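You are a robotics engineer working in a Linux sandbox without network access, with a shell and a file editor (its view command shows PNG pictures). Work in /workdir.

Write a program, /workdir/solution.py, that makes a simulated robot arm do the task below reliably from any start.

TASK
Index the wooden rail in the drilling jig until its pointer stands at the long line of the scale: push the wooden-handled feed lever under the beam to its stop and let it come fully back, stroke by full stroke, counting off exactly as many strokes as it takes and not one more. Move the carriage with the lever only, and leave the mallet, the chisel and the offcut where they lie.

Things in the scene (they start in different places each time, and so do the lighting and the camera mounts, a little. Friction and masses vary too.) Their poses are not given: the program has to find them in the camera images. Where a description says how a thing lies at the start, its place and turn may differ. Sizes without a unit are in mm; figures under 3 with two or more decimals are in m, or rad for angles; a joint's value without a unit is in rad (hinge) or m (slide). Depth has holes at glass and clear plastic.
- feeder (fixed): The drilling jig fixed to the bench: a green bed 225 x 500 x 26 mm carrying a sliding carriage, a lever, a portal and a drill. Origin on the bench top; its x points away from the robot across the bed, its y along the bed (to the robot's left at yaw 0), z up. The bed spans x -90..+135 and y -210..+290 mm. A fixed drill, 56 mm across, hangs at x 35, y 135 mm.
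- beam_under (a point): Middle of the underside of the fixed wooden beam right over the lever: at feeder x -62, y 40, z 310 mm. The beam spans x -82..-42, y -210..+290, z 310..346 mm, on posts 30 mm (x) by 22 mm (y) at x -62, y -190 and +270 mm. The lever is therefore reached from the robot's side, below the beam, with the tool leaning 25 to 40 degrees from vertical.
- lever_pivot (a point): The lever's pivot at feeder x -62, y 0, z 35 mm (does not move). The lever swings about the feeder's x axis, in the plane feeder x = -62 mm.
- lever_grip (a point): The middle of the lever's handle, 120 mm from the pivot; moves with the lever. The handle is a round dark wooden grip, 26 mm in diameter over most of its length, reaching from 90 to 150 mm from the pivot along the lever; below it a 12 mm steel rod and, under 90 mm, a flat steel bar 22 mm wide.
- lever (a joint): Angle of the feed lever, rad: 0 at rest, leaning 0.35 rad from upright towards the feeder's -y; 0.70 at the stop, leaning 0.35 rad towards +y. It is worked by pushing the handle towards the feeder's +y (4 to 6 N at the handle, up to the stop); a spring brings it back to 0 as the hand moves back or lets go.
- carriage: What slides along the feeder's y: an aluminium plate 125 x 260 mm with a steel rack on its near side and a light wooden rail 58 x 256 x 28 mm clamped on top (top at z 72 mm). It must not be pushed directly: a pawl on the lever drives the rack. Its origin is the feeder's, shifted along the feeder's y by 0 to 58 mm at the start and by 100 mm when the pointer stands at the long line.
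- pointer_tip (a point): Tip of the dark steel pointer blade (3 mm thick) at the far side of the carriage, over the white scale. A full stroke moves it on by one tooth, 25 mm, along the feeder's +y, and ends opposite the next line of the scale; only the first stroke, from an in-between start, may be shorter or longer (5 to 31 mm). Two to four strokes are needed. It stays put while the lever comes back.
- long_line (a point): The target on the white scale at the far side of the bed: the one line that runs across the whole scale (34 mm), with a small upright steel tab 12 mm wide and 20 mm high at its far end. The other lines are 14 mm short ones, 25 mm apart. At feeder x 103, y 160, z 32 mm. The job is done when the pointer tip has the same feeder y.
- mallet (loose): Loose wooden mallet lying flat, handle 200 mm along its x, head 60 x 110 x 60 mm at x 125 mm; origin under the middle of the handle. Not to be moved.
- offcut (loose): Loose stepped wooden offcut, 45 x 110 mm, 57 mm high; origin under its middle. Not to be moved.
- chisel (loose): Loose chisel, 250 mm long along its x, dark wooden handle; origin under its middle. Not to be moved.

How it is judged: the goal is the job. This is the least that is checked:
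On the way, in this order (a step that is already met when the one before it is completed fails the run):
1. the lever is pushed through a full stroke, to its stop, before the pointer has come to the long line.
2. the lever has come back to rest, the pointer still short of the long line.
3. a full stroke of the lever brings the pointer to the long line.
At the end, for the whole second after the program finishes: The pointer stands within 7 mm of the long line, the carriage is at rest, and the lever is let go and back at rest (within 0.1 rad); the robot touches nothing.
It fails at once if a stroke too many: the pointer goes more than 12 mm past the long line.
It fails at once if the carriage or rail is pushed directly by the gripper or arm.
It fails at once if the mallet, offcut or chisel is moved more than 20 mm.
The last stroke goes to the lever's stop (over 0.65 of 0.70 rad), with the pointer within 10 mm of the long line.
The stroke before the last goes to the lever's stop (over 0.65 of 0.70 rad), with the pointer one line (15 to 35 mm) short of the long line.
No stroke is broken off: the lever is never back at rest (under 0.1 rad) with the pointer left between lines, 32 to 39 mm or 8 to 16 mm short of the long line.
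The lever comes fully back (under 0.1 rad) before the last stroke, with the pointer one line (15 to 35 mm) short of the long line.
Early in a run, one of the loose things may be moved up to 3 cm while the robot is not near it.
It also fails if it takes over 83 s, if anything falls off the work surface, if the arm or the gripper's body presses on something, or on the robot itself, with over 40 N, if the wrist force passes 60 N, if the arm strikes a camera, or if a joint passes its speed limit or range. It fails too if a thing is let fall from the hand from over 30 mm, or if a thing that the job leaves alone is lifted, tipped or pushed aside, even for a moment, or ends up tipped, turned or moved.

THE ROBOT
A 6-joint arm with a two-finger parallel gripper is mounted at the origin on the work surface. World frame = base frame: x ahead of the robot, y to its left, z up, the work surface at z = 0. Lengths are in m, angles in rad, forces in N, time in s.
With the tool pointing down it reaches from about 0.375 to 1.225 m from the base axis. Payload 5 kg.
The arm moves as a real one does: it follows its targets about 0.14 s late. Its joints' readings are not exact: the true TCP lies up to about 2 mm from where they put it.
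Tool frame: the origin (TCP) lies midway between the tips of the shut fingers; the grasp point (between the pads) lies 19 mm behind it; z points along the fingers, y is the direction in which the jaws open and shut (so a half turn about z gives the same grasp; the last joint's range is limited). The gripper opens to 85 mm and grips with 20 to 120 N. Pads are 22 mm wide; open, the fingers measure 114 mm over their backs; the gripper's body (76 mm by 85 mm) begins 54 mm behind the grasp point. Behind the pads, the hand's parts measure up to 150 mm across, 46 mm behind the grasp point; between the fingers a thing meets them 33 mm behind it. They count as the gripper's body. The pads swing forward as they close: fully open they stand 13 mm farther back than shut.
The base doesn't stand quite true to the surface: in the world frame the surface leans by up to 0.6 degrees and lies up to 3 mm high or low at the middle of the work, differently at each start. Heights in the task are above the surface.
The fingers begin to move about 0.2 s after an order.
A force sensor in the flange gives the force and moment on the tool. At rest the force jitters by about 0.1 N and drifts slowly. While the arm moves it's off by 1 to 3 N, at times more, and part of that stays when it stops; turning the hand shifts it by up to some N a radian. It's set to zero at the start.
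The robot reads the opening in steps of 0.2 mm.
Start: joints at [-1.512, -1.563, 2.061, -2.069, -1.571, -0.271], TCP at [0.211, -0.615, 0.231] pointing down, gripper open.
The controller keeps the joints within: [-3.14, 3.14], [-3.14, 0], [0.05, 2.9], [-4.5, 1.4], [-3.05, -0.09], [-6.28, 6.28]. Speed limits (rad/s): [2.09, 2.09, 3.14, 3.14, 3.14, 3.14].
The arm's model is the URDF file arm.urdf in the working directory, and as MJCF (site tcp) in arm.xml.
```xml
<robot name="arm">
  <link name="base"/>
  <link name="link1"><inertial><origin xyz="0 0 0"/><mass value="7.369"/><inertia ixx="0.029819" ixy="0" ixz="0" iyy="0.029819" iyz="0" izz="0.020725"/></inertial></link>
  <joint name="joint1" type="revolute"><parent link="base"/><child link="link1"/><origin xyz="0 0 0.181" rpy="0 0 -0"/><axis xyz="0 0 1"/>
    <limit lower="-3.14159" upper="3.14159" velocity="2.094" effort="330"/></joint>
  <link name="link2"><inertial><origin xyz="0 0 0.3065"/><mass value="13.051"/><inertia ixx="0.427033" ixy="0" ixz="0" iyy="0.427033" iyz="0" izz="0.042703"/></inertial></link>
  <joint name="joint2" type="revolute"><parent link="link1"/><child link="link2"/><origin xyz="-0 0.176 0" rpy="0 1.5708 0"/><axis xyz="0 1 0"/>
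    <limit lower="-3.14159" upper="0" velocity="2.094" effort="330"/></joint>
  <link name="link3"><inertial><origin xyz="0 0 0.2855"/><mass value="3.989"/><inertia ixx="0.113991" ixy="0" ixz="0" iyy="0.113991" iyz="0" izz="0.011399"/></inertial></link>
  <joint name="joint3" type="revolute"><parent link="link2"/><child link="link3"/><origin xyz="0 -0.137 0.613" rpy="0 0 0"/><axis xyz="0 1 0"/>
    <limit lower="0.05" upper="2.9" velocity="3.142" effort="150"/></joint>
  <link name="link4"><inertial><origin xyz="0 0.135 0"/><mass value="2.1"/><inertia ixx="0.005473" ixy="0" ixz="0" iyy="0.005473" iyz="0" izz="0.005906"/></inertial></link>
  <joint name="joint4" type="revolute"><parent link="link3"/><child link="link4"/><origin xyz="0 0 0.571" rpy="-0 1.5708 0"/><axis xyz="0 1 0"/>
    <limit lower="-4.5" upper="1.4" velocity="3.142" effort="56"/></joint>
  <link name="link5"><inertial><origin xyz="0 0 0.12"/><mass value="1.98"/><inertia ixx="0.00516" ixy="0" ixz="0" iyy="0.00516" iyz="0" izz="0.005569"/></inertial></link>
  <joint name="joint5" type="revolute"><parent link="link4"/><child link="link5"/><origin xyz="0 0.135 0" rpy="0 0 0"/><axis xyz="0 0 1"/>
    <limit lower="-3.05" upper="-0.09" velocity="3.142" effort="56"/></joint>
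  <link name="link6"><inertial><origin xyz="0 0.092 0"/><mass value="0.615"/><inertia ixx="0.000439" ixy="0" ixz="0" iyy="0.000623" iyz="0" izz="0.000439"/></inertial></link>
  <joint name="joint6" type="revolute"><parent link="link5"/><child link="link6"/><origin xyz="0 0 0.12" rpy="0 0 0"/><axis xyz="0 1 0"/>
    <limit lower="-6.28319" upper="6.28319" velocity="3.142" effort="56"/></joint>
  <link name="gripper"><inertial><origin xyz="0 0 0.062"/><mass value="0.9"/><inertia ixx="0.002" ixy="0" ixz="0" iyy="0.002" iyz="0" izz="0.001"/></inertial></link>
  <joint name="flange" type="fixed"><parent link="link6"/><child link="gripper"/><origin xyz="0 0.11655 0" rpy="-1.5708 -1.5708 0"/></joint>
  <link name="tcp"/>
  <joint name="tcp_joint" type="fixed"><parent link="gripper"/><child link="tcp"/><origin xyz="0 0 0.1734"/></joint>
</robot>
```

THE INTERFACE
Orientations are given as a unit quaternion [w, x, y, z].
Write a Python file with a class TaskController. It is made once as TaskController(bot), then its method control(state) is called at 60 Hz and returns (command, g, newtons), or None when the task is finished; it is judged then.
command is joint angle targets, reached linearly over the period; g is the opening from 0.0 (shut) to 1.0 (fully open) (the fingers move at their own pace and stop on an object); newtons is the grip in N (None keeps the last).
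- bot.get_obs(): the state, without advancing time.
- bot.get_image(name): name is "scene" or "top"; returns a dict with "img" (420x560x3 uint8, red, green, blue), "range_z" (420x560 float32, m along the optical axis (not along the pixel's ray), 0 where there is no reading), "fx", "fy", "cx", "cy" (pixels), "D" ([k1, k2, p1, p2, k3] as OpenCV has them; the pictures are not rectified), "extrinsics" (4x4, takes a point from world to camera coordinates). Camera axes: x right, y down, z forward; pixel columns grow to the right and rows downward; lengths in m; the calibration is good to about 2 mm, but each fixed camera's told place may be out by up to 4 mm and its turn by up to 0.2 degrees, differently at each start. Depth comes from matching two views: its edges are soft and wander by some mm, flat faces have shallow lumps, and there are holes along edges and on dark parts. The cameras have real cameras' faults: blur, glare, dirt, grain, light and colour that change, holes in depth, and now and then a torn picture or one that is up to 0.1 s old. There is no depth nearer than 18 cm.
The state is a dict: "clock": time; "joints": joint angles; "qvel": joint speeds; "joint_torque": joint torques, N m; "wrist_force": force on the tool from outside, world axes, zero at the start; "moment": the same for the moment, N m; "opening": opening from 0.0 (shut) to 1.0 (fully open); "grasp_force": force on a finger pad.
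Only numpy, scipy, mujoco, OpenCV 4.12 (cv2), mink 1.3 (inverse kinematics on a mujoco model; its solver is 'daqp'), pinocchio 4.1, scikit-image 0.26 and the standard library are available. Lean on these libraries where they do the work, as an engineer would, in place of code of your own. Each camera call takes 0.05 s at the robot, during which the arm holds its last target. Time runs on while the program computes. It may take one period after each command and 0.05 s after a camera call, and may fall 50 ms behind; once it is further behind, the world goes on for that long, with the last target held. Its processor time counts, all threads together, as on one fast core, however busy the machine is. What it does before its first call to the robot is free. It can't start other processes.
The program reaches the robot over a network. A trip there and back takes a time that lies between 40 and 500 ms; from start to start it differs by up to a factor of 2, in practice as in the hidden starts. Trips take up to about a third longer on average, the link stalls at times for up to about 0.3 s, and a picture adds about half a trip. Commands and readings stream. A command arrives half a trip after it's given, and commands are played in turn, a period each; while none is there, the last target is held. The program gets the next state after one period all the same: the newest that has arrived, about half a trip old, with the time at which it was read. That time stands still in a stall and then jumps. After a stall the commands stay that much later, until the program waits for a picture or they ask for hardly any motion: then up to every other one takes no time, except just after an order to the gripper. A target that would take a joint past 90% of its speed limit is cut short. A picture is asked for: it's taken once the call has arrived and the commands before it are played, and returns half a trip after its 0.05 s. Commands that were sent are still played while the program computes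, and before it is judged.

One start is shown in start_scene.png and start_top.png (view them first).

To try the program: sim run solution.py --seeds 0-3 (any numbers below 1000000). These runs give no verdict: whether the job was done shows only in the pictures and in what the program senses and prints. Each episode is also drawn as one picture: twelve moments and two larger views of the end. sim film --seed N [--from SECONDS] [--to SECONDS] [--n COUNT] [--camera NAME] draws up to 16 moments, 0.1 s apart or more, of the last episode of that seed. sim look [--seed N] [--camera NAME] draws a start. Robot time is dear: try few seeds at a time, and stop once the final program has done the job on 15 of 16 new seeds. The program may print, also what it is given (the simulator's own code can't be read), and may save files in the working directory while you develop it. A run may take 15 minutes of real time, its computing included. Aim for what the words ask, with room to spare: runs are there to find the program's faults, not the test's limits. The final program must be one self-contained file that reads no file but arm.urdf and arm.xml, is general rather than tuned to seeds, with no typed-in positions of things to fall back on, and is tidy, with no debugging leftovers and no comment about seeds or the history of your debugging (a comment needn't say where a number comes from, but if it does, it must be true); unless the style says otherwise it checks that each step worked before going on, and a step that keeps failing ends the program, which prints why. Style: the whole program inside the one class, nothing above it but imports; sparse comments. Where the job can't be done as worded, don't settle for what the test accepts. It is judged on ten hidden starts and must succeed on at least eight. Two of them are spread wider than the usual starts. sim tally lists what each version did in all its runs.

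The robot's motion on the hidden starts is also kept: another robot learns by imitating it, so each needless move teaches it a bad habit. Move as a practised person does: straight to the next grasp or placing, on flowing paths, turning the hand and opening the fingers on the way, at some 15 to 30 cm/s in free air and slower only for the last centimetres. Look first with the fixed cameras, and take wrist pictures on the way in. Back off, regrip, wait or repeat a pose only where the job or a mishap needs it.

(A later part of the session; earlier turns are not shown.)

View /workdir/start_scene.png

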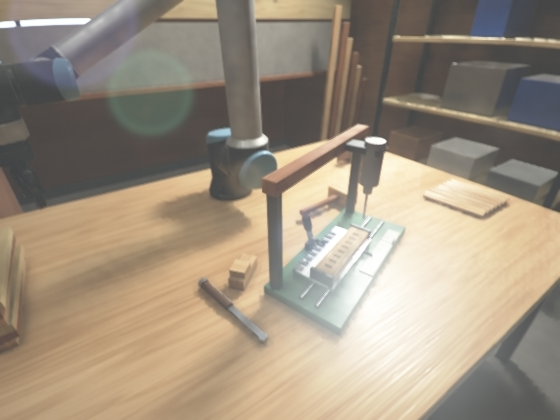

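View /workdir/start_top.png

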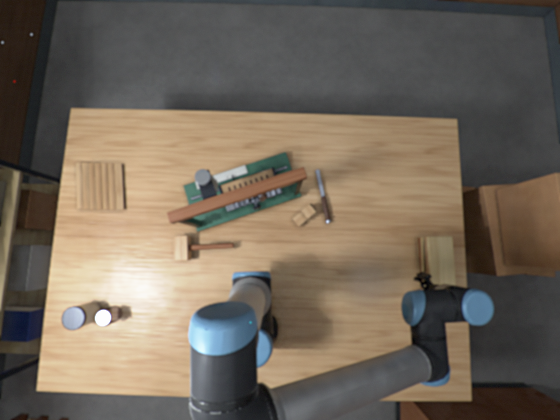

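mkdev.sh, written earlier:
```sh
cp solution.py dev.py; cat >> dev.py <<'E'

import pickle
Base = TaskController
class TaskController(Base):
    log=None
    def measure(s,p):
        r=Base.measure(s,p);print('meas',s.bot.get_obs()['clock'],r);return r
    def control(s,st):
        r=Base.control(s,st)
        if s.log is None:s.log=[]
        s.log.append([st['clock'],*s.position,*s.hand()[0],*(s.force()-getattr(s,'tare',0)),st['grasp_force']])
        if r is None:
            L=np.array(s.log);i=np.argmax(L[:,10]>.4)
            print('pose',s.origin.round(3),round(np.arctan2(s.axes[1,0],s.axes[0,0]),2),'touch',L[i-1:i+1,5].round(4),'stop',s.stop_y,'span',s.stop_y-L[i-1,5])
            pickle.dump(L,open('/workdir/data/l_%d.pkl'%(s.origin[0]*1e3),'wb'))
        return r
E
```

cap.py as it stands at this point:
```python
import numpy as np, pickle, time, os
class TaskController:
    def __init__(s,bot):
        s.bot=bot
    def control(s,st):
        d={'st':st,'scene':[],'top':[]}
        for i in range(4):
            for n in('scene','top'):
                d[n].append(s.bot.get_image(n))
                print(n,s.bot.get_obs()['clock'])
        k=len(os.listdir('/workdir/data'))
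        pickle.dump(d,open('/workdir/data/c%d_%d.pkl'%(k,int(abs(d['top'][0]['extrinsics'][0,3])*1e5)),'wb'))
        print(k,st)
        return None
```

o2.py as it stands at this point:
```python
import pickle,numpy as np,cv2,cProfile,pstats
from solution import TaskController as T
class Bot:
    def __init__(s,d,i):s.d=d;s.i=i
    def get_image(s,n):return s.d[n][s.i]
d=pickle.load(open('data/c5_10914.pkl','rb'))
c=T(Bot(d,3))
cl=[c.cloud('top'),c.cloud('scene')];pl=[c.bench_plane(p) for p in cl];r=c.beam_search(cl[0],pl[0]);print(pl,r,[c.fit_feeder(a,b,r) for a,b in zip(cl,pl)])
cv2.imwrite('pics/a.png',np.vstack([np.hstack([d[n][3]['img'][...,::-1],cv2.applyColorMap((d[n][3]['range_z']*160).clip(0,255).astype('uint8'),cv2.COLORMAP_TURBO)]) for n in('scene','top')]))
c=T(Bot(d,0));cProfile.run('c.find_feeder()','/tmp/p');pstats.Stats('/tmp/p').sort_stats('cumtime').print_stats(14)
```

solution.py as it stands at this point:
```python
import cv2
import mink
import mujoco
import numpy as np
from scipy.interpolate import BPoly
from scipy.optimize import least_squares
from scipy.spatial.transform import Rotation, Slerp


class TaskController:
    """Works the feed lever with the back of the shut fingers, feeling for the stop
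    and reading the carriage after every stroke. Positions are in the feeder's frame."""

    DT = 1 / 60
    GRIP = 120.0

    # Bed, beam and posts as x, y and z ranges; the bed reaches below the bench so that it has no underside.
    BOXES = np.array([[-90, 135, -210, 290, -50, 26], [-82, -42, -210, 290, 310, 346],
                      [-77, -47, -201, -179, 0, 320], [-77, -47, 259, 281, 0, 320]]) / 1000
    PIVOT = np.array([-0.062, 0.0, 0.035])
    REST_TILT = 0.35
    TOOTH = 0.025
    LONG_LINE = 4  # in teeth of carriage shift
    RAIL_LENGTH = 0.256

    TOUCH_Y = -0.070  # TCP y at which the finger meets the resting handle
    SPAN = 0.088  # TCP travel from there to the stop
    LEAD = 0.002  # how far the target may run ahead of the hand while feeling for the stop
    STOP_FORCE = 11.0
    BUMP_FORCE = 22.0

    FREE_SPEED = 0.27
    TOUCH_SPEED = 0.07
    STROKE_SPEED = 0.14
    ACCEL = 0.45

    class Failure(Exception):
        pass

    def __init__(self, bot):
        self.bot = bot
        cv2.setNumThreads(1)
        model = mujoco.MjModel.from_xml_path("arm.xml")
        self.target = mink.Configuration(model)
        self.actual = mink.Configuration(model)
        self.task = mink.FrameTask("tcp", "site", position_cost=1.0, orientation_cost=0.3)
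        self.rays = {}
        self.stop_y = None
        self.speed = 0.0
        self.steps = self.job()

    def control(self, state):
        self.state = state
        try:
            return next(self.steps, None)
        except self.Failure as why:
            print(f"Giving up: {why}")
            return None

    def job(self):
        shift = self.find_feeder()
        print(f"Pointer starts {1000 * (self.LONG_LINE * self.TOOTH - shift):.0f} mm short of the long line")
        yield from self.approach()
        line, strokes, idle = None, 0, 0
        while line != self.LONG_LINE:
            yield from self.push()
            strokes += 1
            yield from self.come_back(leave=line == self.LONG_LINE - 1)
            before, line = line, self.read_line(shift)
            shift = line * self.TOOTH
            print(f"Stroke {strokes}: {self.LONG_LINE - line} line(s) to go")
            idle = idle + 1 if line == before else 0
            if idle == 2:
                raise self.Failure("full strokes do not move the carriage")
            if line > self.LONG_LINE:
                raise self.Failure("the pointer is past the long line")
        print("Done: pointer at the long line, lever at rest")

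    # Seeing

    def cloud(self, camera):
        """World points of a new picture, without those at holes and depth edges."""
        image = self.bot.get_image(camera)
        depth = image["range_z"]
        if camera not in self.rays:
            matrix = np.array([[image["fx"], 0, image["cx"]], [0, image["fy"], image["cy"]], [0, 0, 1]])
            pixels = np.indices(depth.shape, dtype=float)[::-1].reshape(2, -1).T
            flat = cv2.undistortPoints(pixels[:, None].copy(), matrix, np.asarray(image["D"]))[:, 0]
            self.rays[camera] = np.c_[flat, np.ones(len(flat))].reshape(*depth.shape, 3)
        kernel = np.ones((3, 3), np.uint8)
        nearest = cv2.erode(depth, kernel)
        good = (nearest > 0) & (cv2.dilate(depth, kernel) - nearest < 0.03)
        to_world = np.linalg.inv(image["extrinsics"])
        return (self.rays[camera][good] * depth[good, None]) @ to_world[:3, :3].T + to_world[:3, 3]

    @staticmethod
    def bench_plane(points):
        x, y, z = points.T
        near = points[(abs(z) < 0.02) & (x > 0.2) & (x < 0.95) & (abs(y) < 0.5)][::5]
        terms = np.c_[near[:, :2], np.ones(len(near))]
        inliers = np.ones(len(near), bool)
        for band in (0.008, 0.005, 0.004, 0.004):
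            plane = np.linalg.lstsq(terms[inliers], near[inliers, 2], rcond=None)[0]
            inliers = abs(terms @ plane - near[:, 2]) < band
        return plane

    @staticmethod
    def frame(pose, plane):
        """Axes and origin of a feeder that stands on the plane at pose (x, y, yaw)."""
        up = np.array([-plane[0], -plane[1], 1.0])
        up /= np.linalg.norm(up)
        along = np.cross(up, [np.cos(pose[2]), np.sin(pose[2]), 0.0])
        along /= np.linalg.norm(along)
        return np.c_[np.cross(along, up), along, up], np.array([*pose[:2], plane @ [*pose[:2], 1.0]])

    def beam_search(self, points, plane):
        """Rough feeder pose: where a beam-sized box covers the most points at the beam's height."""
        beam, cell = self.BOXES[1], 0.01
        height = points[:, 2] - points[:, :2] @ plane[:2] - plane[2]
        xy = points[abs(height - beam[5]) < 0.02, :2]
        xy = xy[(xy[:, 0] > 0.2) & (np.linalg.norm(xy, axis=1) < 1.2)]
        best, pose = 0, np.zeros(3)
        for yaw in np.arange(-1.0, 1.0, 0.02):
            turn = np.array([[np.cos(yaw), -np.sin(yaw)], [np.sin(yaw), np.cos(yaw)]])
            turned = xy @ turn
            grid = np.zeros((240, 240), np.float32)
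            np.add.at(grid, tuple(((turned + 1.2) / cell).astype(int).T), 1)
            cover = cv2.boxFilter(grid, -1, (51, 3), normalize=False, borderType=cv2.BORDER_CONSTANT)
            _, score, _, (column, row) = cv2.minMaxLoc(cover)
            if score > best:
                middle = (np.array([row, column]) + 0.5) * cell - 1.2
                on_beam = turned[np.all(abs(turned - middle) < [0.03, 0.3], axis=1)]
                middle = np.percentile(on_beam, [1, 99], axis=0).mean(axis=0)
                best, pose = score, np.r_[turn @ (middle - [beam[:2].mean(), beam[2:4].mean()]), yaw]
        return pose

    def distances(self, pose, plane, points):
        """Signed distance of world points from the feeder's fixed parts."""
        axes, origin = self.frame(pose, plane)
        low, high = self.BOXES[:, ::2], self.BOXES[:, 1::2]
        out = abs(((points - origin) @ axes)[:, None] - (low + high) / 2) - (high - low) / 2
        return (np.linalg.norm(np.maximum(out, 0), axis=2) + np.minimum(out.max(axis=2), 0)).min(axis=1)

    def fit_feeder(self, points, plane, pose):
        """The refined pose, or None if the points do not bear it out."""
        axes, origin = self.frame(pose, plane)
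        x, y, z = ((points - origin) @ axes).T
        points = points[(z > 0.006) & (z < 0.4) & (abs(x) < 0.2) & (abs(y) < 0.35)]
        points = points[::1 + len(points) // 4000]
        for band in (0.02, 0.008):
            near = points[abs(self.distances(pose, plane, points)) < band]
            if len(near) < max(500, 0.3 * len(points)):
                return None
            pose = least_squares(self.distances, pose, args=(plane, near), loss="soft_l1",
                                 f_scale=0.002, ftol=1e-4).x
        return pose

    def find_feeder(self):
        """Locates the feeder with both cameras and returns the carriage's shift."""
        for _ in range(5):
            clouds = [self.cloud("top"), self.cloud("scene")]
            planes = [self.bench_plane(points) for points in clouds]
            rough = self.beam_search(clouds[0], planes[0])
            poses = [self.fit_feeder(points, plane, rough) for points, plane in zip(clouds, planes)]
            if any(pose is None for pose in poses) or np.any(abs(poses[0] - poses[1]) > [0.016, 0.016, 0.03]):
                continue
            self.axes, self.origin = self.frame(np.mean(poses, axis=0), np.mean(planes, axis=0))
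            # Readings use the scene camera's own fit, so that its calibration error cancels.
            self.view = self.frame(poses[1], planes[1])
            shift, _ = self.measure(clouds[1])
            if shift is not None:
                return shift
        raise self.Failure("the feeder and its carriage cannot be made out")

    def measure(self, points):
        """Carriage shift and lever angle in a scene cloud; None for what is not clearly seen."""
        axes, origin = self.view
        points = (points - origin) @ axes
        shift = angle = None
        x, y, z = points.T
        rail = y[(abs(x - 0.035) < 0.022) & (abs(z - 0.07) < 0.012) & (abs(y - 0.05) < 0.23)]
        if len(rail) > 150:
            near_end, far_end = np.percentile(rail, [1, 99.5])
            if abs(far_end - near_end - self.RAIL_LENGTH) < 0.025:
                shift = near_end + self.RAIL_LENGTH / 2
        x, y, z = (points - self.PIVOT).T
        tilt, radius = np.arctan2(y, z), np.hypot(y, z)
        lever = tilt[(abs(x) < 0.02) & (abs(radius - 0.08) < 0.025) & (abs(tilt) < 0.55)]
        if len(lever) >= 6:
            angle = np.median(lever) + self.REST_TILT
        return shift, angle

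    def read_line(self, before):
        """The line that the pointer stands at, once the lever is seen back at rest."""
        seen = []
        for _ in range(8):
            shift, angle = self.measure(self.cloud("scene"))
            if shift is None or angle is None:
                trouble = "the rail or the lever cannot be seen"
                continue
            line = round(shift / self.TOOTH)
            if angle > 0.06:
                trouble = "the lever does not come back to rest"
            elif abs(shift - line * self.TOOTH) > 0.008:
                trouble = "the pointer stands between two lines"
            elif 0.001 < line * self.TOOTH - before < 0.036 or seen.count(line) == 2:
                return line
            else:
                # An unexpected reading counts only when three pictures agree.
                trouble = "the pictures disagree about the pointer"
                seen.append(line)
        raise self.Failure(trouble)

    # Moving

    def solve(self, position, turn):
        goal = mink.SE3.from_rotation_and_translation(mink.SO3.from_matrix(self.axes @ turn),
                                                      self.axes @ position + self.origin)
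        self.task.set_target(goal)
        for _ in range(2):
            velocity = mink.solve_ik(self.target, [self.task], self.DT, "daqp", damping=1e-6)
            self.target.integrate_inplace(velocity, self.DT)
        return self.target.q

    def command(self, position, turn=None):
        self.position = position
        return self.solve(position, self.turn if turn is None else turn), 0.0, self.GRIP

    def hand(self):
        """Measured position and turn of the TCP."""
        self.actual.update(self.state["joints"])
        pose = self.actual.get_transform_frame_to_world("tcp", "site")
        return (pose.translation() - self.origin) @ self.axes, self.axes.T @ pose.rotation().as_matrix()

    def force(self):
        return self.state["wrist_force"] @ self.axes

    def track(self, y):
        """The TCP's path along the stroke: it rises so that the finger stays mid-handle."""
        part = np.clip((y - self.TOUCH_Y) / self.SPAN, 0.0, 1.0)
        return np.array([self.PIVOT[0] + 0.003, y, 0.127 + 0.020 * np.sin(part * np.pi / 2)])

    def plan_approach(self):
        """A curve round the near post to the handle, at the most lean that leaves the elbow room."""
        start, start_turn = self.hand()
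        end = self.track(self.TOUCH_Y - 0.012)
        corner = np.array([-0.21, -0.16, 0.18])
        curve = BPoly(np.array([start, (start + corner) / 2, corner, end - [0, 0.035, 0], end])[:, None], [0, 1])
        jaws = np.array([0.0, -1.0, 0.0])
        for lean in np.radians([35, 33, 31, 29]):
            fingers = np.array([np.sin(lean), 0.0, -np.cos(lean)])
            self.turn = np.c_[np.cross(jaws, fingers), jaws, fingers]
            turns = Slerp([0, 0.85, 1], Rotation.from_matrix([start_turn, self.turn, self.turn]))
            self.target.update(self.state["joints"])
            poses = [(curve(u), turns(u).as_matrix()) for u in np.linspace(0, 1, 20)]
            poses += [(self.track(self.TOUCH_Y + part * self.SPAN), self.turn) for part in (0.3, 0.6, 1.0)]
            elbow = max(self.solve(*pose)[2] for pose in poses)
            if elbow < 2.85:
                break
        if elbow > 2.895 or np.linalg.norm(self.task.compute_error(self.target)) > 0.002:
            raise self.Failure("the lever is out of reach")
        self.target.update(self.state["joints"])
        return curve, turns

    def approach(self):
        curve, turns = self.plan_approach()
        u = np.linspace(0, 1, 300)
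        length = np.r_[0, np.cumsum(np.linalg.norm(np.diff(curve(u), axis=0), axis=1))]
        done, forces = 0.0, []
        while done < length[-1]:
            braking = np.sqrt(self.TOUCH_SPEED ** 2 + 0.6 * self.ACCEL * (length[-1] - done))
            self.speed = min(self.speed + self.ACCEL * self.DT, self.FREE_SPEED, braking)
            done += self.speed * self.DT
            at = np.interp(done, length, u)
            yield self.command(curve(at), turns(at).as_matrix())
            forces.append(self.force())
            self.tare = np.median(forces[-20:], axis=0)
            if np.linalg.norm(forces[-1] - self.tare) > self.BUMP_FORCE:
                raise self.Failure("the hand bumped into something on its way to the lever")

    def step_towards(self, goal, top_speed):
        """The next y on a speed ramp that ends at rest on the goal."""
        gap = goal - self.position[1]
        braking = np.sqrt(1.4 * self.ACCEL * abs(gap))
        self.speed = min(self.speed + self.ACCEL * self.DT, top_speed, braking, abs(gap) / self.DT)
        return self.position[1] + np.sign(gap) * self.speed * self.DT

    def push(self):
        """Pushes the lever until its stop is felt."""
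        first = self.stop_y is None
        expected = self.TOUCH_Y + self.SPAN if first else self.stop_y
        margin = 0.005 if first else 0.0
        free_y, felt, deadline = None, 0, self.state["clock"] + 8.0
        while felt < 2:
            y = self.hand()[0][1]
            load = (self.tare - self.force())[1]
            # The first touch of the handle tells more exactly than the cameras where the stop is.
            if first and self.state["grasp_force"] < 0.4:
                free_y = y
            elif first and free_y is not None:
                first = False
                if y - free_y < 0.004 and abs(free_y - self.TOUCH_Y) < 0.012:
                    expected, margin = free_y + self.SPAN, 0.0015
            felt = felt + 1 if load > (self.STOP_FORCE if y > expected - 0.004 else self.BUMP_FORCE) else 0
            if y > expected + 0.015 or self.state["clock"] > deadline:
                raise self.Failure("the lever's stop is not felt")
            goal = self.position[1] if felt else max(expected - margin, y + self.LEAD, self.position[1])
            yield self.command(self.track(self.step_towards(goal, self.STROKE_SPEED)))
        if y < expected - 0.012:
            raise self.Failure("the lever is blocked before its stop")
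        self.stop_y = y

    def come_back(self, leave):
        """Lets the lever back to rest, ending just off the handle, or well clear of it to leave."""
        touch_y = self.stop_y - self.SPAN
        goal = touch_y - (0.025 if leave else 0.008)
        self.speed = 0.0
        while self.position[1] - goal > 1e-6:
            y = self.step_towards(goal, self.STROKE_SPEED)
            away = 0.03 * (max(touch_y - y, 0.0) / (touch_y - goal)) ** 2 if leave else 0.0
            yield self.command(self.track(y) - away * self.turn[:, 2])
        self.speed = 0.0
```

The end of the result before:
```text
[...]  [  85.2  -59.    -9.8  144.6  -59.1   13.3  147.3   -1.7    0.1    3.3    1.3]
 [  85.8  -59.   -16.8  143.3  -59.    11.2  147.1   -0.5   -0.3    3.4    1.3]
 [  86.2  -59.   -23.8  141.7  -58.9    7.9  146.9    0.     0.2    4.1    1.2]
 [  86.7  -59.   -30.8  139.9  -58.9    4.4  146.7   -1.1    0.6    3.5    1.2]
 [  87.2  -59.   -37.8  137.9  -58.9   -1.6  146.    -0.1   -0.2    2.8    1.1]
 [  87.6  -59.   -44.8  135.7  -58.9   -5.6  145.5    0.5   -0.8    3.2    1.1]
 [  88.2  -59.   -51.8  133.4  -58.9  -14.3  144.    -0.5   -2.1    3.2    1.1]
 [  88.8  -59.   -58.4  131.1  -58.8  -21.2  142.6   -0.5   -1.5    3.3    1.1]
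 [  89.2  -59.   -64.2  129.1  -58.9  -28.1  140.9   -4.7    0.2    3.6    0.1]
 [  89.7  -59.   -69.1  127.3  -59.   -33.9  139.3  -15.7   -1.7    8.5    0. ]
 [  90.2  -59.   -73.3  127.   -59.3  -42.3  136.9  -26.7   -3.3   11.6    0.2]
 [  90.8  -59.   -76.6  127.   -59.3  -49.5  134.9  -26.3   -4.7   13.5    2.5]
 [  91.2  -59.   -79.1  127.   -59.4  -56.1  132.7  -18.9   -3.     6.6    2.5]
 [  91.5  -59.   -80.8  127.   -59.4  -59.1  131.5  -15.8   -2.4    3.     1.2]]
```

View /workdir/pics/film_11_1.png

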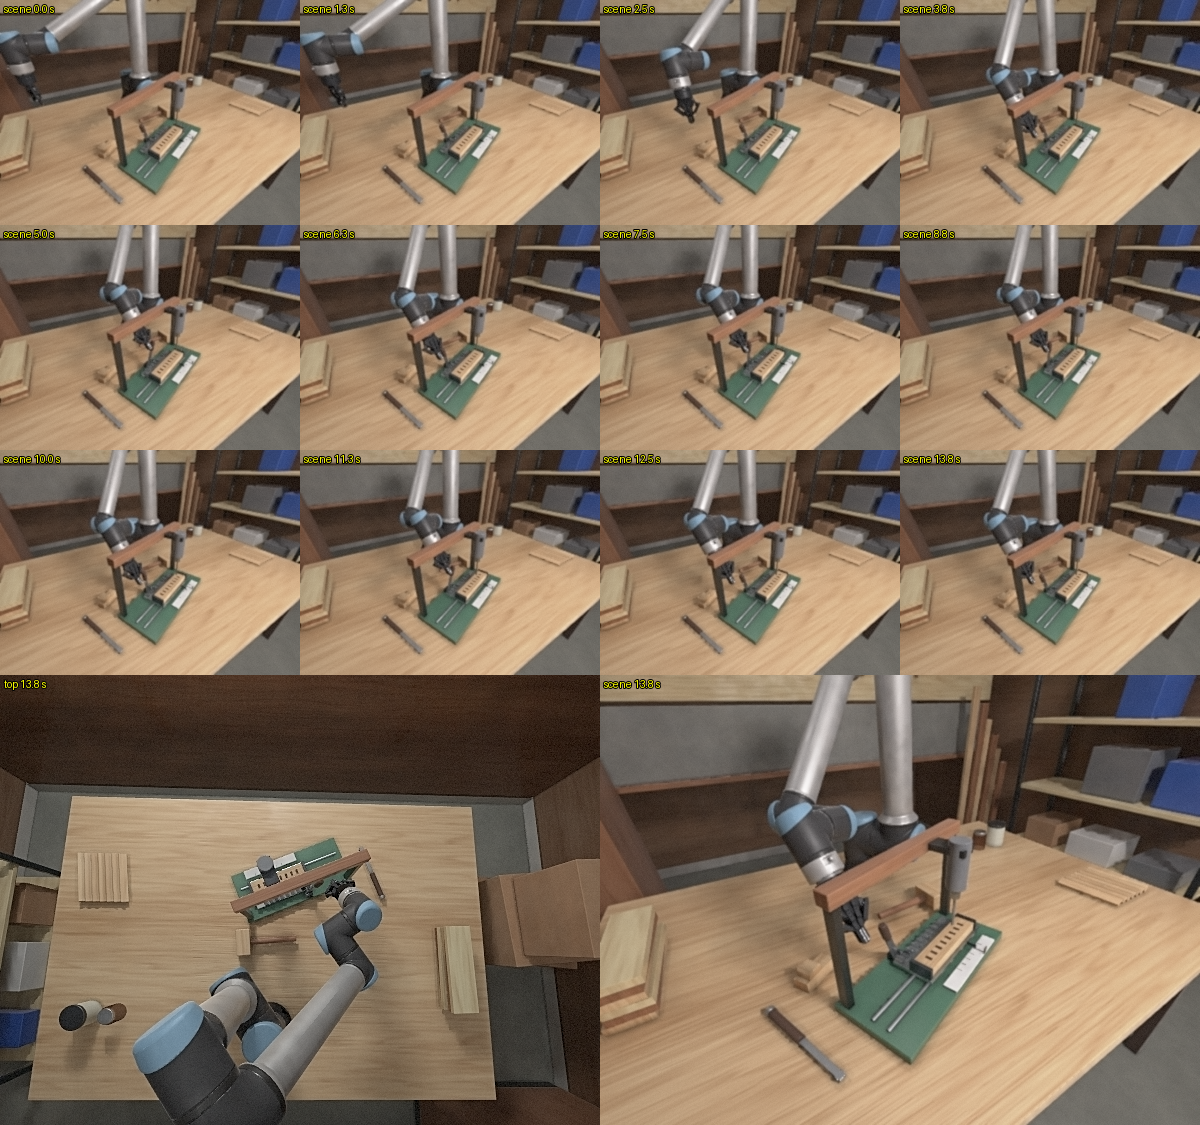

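```bash
cd /workdir; python3 - <<'E'
s=open('solution.py').read()
s=s.replace('''it rises so that the finger stays mid-handle."""''','''it rises with the handle, keeping the knuckles above it."""''')
s=s.replace("[self.PIVOT[0] + 0.003, y, 0.127 + 0.020 * np.sin(part * np.pi / 2)]","[self.PIVOT[0] + 0.001, y, 0.140 + 0.012 * np.sin(part * np.pi / 2)]")
s=s.replace("margin = 0.005 if first else 0.0","margin = 0.005 if first else -0.0012")
s=s.replace("TOUCH_Y = -0.070","TOUCH_Y = -0.072").replace("SPAN = 0.088","SPAN = 0.091")
open('solution.py','w').write(s)
s=open('mkdev.sh').read()
s=s.replace("print('meas',s.bot.get_obs()['clock'],r)","print('meas',s.bot.get_obs()['clock'],np.array(r,float).round(4))").replace("            pickle.dump","            M=L[(L[:,5]>-.085)&(L[:,5]<s.stop_y-.005)];print('F min/max',M[:,7:10].min(0).round(1),M[:,7:10].max(0).round(1))\n            pickle.dump")
open('mkdev.sh','w').write(s)
E
sh mkdev.sh; sim run dev.py --seeds 1,4,5,6,7,8 | grep -v -e Stroke -e drawn
```

```text
seed 1: ran (13.3 s, 0.13 s of it while the program computed)
  peaks (forces smoothed over 0.04 s; joint_speed as a share of its limit): {'wrist_N': 16.97, 'joint_speed': 0.22}
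  printed:
    meas 0.4833 [ 0.0395 -0.0456]
    Pointer starts 61 mm short of the long line
    meas 6.525 [ 0.0482 -0.0592]
    meas 9.1333 [ 0.0728 -0.0418]
    meas 11.95 [ 0.0962 -0.0587]
    Done: pointer at the long line, lever at rest
    pose [ 0.624 -0.129 -0.006] 0.4 touch [-0.0749 -0.073 ] stop 0.01675487339523895 span 0.09170314134666488
    F min/max [-3.  -5.7 -3.3] [2.9 1.6 5.6]
seed 4: ran (13.54 s, 0.37 s of it while the program computed)
  peaks (forces smoothed over 0.04 s; joint_speed as a share of its limit): {'wrist_N': 18.06, 'joint_speed': 0.21}
  printed:
    meas 0.6417 [ 0.0312 -0.0377]
    Pointer starts 69 mm short of the long line
    meas 7.0333 [ 0.0473 -0.033 ]
    meas 9.5583 [ 0.0728 -0.0357]
    meas 12.2 [ 0.0973 -0.0521]
    Done: pointer at the long line, lever at rest
    pose [ 0.672 -0.07   0.001] -0.01 touch [-0.0731 -0.072 ] stop 0.01967118301972713 span 0.09278587848513911
    F min/max [-2.2 -6.5 -4.4] [4.  0.6 5.5]
seed 5: ran (17.45 s, 0.31 s of it while the program computed)
  peaks (forces smoothed over 0.04 s; joint_speed as a share of its limit): {'wrist_N': 17.93, 'joint_speed': 0.26}
  printed:
    meas 0.7333 [ 0.0007 -0.031 ]
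    Pointer starts 99 mm short of the long line
    meas 7.525 [ 0.0219 -0.0452]
    meas 10.425 [ 0.046  -0.0415]
    meas 13.15 [ 0.071  -0.0134]
    meas 16.075 [ 0.0971 -0.0472]
    Done: pointer at the long line, lever at rest
    pose [ 0.604  0.081 -0.002] 0.08 touch [-0.0721 -0.0701] stop 0.019862301427934485 span 0.0919642603536607
    F min/max [-3.5 -7.3 -4.8] [1.9 0.8 4.3]
seed 6: ran (14.7 s, 0.45 s of it while the program computed)
  peaks (forces smoothed over 0.04 s; joint_speed as a share of its limit): {'wrist_N': 17.15, 'joint_speed': 0.18}
  printed:
    meas 0.825 [ 0.0281 -0.0411]
    Pointer starts 72 mm short of the long line
    meas 7.675 [ 0.0471 -0.0583]
    meas 10.375 [ 0.0709 -0.0405]
    meas 13.3417 [ 0.0975 -0.0569]
    Done: pointer at the long line, lever at rest
    pose [ 0.63  -0.063  0.002] 0.31 touch [-0.073  -0.0699] stop 0.02174894743331912 span 0.09476889247461619
    F min/max [-2.5 -7.7 -4.9] [2.6 0.2 4.7]
seed 7: ran (16.49 s, 0.17 s of it while the program computed)
  peaks (forces smoothed over 0.04 s; joint_speed as a share of its limit): {'wrist_N': 18.22, 'joint_speed': 0.22}
  printed:
    meas 0.4833 [ 0.0128 -0.045 ]
    Pointer starts 87 mm short of the long line
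    meas 7.175 [ 0.0218 -0.0531]
    meas 9.75 [ 0.0479 -0.0571]
    meas 12.5 [ 0.0716 -0.0509]
    meas 15.1583 [ 0.0981 -0.0503]
    Done: pointer at the long line, lever at rest
    pose [0.558 0.038 0.003] 0.06 touch [-0.076  -0.0731] stop 0.019226724906539438 span 0.0951772687125664
    F min/max [-2.9 -8.2 -3.1] [2.7 0.5 4.9]
seed 8: ran (11.06 s, 0.07 s of it while the program computed)
  peaks (forces smoothed over 0.04 s; joint_speed as a share of its limit): {'wrist_N': 18.21, 'joint_speed': 0.18}
  printed:
    meas 0.375 [ 0.047  -0.0475]
    Pointer starts 53 mm short of the long line
    meas 7.0417 [ 0.072  -0.0749]
    meas 9.725 [ 0.0971 -0.064 ]
    Done: pointer at the long line, lever at rest
    pose [ 0.524 -0.004  0.   ] 0.32 touch [-0.0739 -0.07  ] stop 0.021492177142069375 span 0.09543422210416282
    F min/max [-2.  -7.2 -3.2] [3.  2.2 5.6]
6 run
```

```bash
cd /workdir; python3 - <<'E'
s=open('solution.py').read()
a=s.index('    def push');b=s.index('    def come_back')
s=s[:a]+'''    def push(self):
        """Pushes the lever until its stop is felt; once found, the stop is gone to directly."""
        if self.stop_y is None:
            expected = self.TOUCH_Y + self.SPAN
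            aim = expected - 0.004
        else:
            expected = self.stop_y
            aim = expected + 0.0012
        felt, deadline = 0, self.state["clock"] + 8.0
        while felt < 2:
            y = self.hand()[0][1]
            load = (self.tare - self.force())[1]
            felt = felt + 1 if load > (self.STOP_FORCE if y > expected - 0.004 else self.BUMP_FORCE) else 0
            if y > expected + 0.015 or self.state["clock"] > deadline:
                raise self.Failure("the lever's stop is not felt")
            goal = self.position[1] if felt else max(aim, y + self.LEAD, self.position[1])
            yield self.command(self.track(self.step_towards(goal)))
        if y < expected - 0.012:
            raise self.Failure("the lever is blocked before its stop")
        self.stop_y = y

'''+s[b:]
s=s.replace("self.step_towards(goal, self.STROKE_SPEED)","self.step_towards(goal)").replace("def step_towards(self, goal, top_speed)","def step_towards(self, goal)").replace("self.DT, top_speed,","self.DT, self.STROKE_SPEED,")
s=s.replace("SPAN = 0.091","SPAN = 0.092").replace("STOP_FORCE = 11.0","STOP_FORCE = 12.0").replace("angle > 0.06","angle > 0.05")
s=s.replace("    RAIL_LENGTH = 0.256\n","    RAIL_LENGTH = 0.256\n    RAIL_END = -0.131  # y of the rail's near end, clamp included, at zero shift\n").replace("near_end + self.RAIL_LENGTH / 2","near_end - self.RAIL_END")
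s=s.replace('''            shift = line * self.TOOTH
            print(f"Stroke {strokes}: {self.LONG_LINE - line} line(s) to go")''','''            shift = line * self.TOOTH
            print(f"Stroke {strokes}: {self.LONG_LINE - line} line(s) to go")''')
open('solution.py','w').write(s)
E
sim run solution.py --seeds 100-107
```

```text
seed 100: ran (11.75 s, 0.28 s of it while the program computed)
  peaks (forces smoothed over 0.04 s; joint_speed as a share of its limit): {'wrist_N': 20.28, 'joint_speed': 0.2}
  printed:
    Pointer starts 46 mm short of the long line
    Stroke 1: 1 line(s) to go
    Stroke 2: 0 line(s) to go
    Done: pointer at the long line, lever at rest
seed 101: ran (14.05 s, 0.31 s of it while the program computed)
  peaks (forces smoothed over 0.04 s; joint_speed as a share of its limit): {'wrist_N': 17.18, 'joint_speed': 0.23}
  printed:
    Pointer starts 53 mm short of the long line
    Stroke 1: 2 line(s) to go
    Stroke 2: 1 line(s) to go
    Stroke 3: 0 line(s) to go
    Done: pointer at the long line, lever at rest
seed 102: ran (14.43 s, 0.28 s of it while the program computed)
  peaks (forces smoothed over 0.04 s; joint_speed as a share of its limit): {'wrist_N': 19.45, 'joint_speed': 0.22}
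  printed:
    Pointer starts 60 mm short of the long line
    Stroke 1: 2 line(s) to go
    Stroke 2: 1 line(s) to go
    Stroke 3: 0 line(s) to go
    Done: pointer at the long line, lever at rest
seed 103: ran (14.29 s, 0.26 s of it while the program computed)
  peaks (forces smoothed over 0.04 s; joint_speed as a share of its limit): {'wrist_N': 17.33, 'joint_speed': 0.21}
  printed:
    Pointer starts 50 mm short of the long line
    Stroke 1: 2 line(s) to go
    Stroke 2: 1 line(s) to go
    Stroke 3: 0 line(s) to go
    Done: pointer at the long line, lever at rest
seed 104: ran (16.35 s, 0.16 s of it while the program computed)
  peaks (forces smoothed over 0.04 s; joint_speed as a share of its limit): {'wrist_N': 18.99, 'joint_speed': 0.23}
  printed:
    Pointer starts 77 mm short of the long line
    Stroke 1: 3 line(s) to go
    Stroke 2: 2 line(s) to go
    Stroke 3: 1 line(s) to go
    Stroke 4: 0 line(s) to go
    Done: pointer at the long line, lever at rest
seed 105: ran (16.86 s, 0.29 s of it while the program computed)
  peaks (forces smoothed over 0.04 s; joint_speed as a share of its limit): {'wrist_N': 18.51, 'joint_speed': 0.18}
  printed:
    Pointer starts 78 mm short of the long line
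    Stroke 1: 3 line(s) to go
    Stroke 2: 2 line(s) to go
    Stroke 3: 1 line(s) to go
    Stroke 4: 0 line(s) to go
    Done: pointer at the long line, lever at rest
seed 106: ran (16.82 s, 0.27 s of it while the program computed)
  peaks (forces smoothed over 0.04 s; joint_speed as a share of its limit): {'wrist_N': 19.41, 'joint_speed': 0.25}
  printed:
    Pointer starts 100 mm short of the long line
    Stroke 1: 3 line(s) to go
    Stroke 2: 2 line(s) to go
    Stroke 3: 1 line(s) to go
    Stroke 4: 0 line(s) to go
    Done: pointer at the long line, lever at rest
seed 107: ran (13.67 s, 0.32 s of it while the program computed)
  peaks (forces smoothed over 0.04 s; joint_speed as a share of its limit): {'wrist_N': 17.4, 'joint_speed': 0.2}
  printed:
    Pointer starts 72 mm short of the long line
    Stroke 1: 2 line(s) to go
    Stroke 2: 1 line(s) to go
    Stroke 3: 0 line(s) to go
    Done: pointer at the long line, lever at rest
seed 100 drawn, picture: /workdir/pics/film_25_100.png
seed 101 drawn, picture: /workdir/pics/film_25_101.png
seed 102 drawn, picture: /workdir/pics/film_25_102.png
seed 103 drawn, picture: /workdir/pics/film_25_103.png
seed 104 drawn, picture: /workdir/pics/film_25_104.png
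seed 105 drawn, picture: /workdir/pics/film_25_105.png
seed 106 drawn, picture: /workdir/pics/film_25_106.png
seed 107 drawn, picture: /workdir/pics/film_25_107.png
8 run
```

```bash
cd /workdir; sim run solution.py --seeds 108-115 | grep -v drawn; sim film --seed 103 --from 3.5 --to 7.5 --n 6 --camera scene; python3 -c "
import cv2,glob,numpy as np
o=[]
for s in range(100,116):
    i=cv2.imread(glob.glob('pics/film_*_%d.png'%s)[0])[675:,600:][170:390,210:470];i=cv2.resize(i,None,fx=2,fy=2,interpolation=cv2.INTER_CUBIC);cv2.putText(i,str(s),(5,25),0,.8,(255,255,255),2);o.append(i)
cv2.imwrite('pics/a.png',np.vstack([np.hstack(o[k:k+4]) for k in range(0,16,4)]))"
```

View /workdir/pics/a.png

```text
seed 108: ran (16.92 s, 0.18 s of it while the program computed)
  peaks (forces smoothed over 0.04 s; joint_speed as a share of its limit): {'wrist_N': 18.65, 'joint_speed': 0.22}
  printed:
    Pointer starts 86 mm short of the long line
    Stroke 1: 3 line(s) to go
    Stroke 2: 2 line(s) to go
    Stroke 3: 1 line(s) to go
    Stroke 4: 0 line(s) to go
    Done: pointer at the long line, lever at rest
seed 109: ran (14.16 s, 0.24 s of it while the program computed)
  peaks (forces smoothed over 0.04 s; joint_speed as a share of its limit): {'wrist_N': 20.78, 'joint_speed': 0.22}
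  printed:
    Pointer starts 65 mm short of the long line
    Stroke 1: 2 line(s) to go
    Stroke 2: 1 line(s) to go
    Stroke 3: 0 line(s) to go
    Done: pointer at the long line, lever at rest
seed 110: ran (16.57 s, 0.23 s of it while the program computed)
  peaks (forces smoothed over 0.04 s; joint_speed as a share of its limit): {'wrist_N': 19.04, 'joint_speed': 0.19}
  printed:
    Pointer starts 87 mm short of the long line
    Stroke 1: 3 line(s) to go
    Stroke 2: 2 line(s) to go
    Stroke 3: 1 line(s) to go
    Stroke 4: 0 line(s) to go
    Done: pointer at the long line, lever at rest
seed 111: ran (14.66 s, 0.24 s of it while the program computed)
  peaks (forces smoothed over 0.04 s; joint_speed as a share of its limit): {'wrist_N': 19.07, 'joint_speed': 0.17}
  printed:
    Pointer starts 55 mm short of the long line
    Stroke 1: 2 line(s) to go
    Stroke 2: 1 line(s) to go
    Stroke 3: 0 line(s) to go
    Done: pointer at the long line, lever at rest
seed 112: ran (15.57 s, 0.12 s of it while the program computed)
  peaks (forces smoothed over 0.04 s; joint_speed as a share of its limit): {'wrist_N': 18.97, 'joint_speed': 0.21}
  printed:
    Pointer starts 96 mm short of the long line
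    Stroke 1: 3 line(s) to go
    Stroke 2: 2 line(s) to go
    Stroke 3: 1 line(s) to go
    Stroke 4: 0 line(s) to go
    Done: pointer at the long line, lever at rest
seed 113: ran (14.3 s, 0.11 s of it while the program computed)
  peaks (forces smoothed over 0.04 s; joint_speed as a share of its limit): {'wrist_N': 19.31, 'joint_speed': 0.2}
  printed:
    Pointer starts 73 mm short of the long line
    Stroke 1: 2 line(s) to go
    Stroke 2: 1 line(s) to go
    Stroke 3: 0 line(s) to go
    Done: pointer at the long line, lever at rest
seed 114: ran (16.35 s, 0.16 s of it while the program computed)
  peaks (forces smoothed over 0.04 s; joint_speed as a share of its limit): {'wrist_N': 19.72, 'joint_speed': 0.2}
  printed:
    Pointer starts 86 mm short of the long line
    Stroke 1: 3 line(s) to go
    Stroke 2: 2 line(s) to go
    Stroke 3: 1 line(s) to go
    Stroke 4: 0 line(s) to go
    Done: pointer at the long line, lever at rest
seed 115: ran (18.21 s, 0.26 s of it while the program computed)
  peaks (forces smoothed over 0.04 s; joint_speed as a share of its limit): {'wrist_N': 18.0, 'joint_speed': 0.21}
  printed:
    Pointer starts 100 mm short of the long line
    Stroke 1: 3 line(s) to go
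    Stroke 2: 2 line(s) to go
    Stroke 3: 1 line(s) to go
    Stroke 4: 0 line(s) to go
    Done: pointer at the long line, lever at rest
8 run
picture: /workdir/pics/part_0_103.png
```

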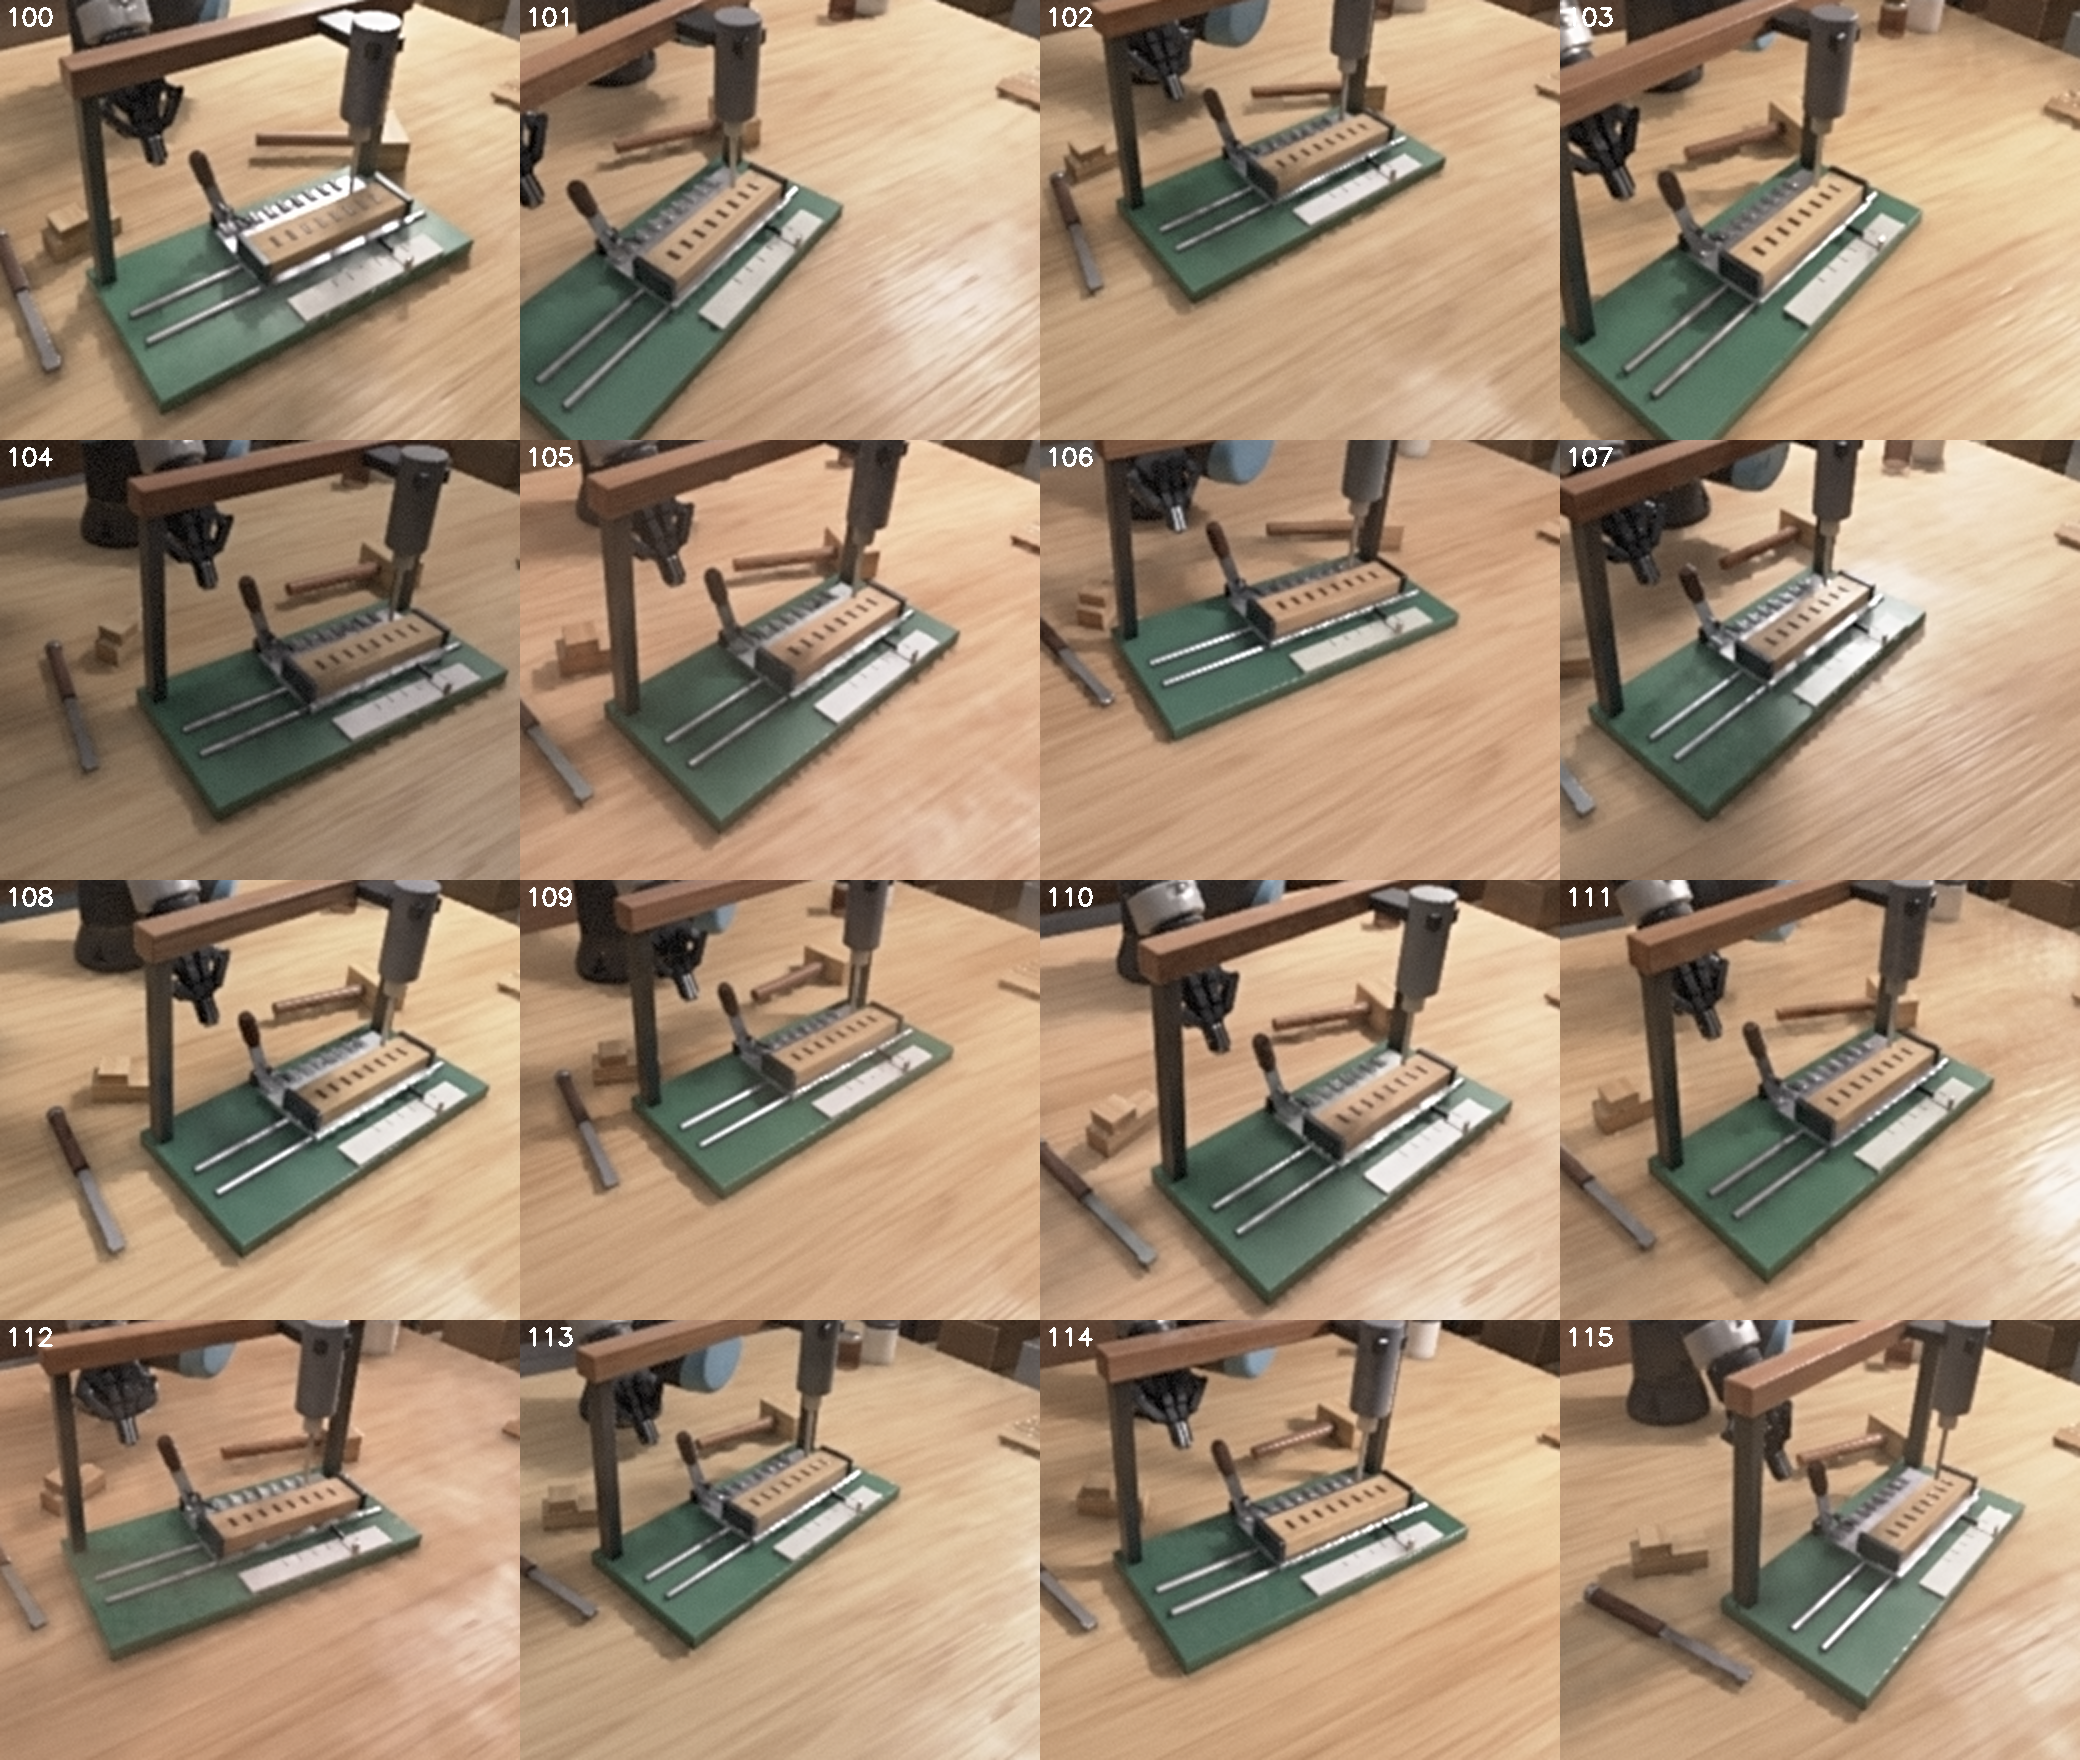

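View /workdir/pics/part_0_103.png

```bash
cd /workdir; sh mkdev.sh; sed -i 's/^        if len(lever) >= 6:/        print("n",len(rail),len(lever))\n&/' dev.py; sim run dev.py --seeds 103,115 | grep -v -e Stroke -e drawn; python3 -c "
import pickle,numpy as np,glob,os
np.set_printoptions(precision=1,suppress=True,linewidth=200,threshold=100000)
for f in sorted(glob.glob('data/l_*'),key=os.path.getmtime)[-2:]:
  L=pickle.load(open(f,'rb'));L[:,1:7]*=1e3;i=np.argmax(L[:,8]<-12);M=L[:i];print(f);print(M[M[:,5]>0][::3,[5,8,10]].T)"
```

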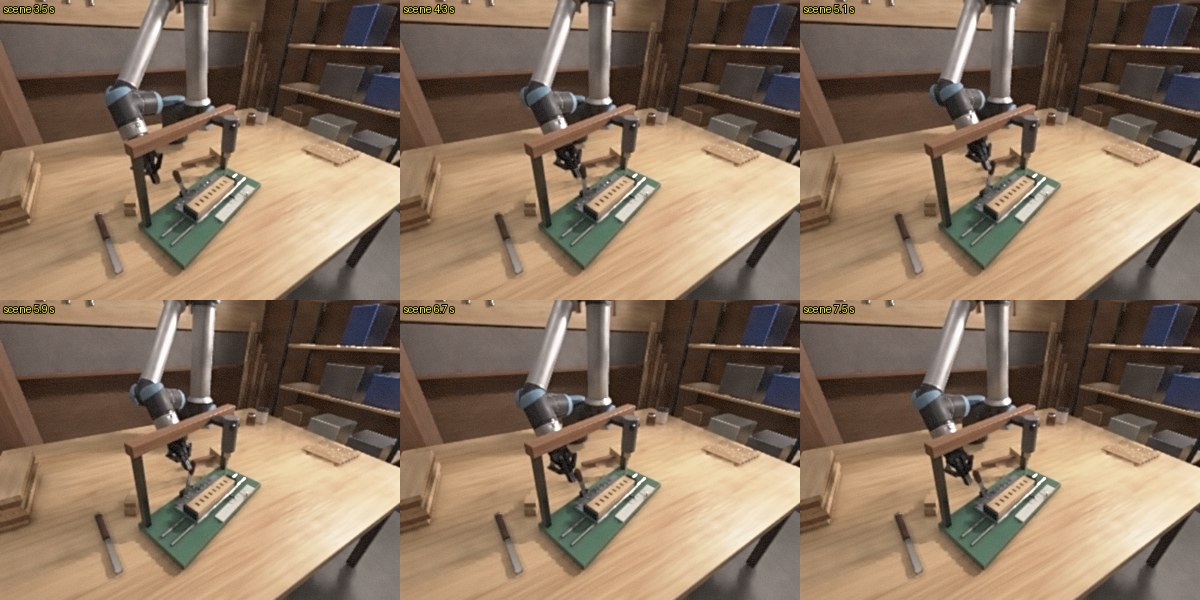

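```text
seed 103: ran (14.18 s, 0.12 s of it while the program computed)
  peaks (forces smoothed over 0.04 s; joint_speed as a share of its limit): {'wrist_N': 17.12, 'joint_speed': 0.21}
  printed:
    n 1163 29
    meas 0.5083 [ 0.0508 -0.0513]
    Pointer starts 49 mm short of the long line
    n 1200 28
    meas 6.8583 [ 0.0514 -0.0541]
    n 1198 32
    meas 7.1083 [ 0.051  -0.0507]
    n 1179 30
    meas 7.3167 [ 0.0514 -0.0474]
    n 1112 37
    meas 10.0 [ 0.0763 -0.0541]
    n 1019 30
    meas 12.8167 [ 0.1008 -0.0551]
    Done: pointer at the long line, lever at rest
    pose [ 0.635 -0.165 -0.005] 0.35 touch [-0.075  -0.0721] stop 0.017964278848054974 span 0.09297007105714847
    F min/max [-2.3 -5.  -2.9] [2.1 2.8 6. ]
seed 115: ran (18.05 s, 0.08 s of it while the program computed)
  peaks (forces smoothed over 0.04 s; joint_speed as a share of its limit): {'wrist_N': 18.66, 'joint_speed': 0.21}
  printed:
    n 958 17
    meas 0.5083 [ 0.     -0.0456]
    Pointer starts 100 mm short of the long line
    n 919 21
    meas 8.15 [ 0.0262 -0.0643]
    n 896 19
    meas 10.8167 [ 0.0519 -0.0621]
    n 798 12
    meas 13.7 [ 0.076  -0.0626]
    n 765 15
    meas 16.6917 [ 0.0999 -0.061 ]
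    Done: pointer at the long line, lever at rest
    pose [ 0.627  0.044 -0.001] 0.34 touch [-0.0719 -0.0698] stop 0.022581825824896963 span 0.09445344959417734
    F min/max [-2.5 -7.6 -4.5] [2.9 0.5 3.9]
2 run
data/l_634.pkl
[[  0.3   5.5   8.6  10.6  13.6  14.8  15.4  15.5  15.6  15.8  16.1  16.6  17.   17.1  17.3  17.4  17.7]
 [ -2.6  -1.3  -2.   -1.3  -2.6  -2.3  -4.1  -4.   -4.4  -4.3  -4.8  -4.7  -6.   -6.9  -8.4  -9.4 -11.3]
 [  1.1   1.    1.    1.1   1.1   1.1   1.9   1.8   1.8   1.8   1.8   1.8   2.4   2.7   3.2   3.7   4.4]]
data/l_626.pkl
[[  0.5   3.5   8.7  10.2  13.6  14.5  15.3  15.5  15.7  15.7  15.9  16.5  16.9  17.2  17.4  17.5  17.7  18.2  18.5  18.8  19.1  19.3  19.7  20.   20.4  20.6  20.9  21.   21.2  21.8  21.9  22.
   22.2]
 [ -4.9  -4.4  -4.   -3.5  -4.2  -4.3  -4.4  -4.1  -4.7  -4.4  -4.8  -4.4  -4.9  -4.7  -4.7  -4.8  -5.   -4.8  -5.2  -5.1  -4.9  -4.9  -4.7  -5.5  -4.9  -5.1  -4.8  -4.7  -5.2  -7.9  -8.8  -9.9
  -11.2]
 [  1.7   1.7   1.7   1.7   1.7   1.7   1.7   1.7   1.7   1.7   1.7   1.7   1.7   1.7   1.7   1.7   1.8   1.7   1.7   1.7   1.8   1.8   1.8   1.8   1.8   1.7   1.8   1.8   1.8   2.9   3.2   3.7
    4.3]]
```

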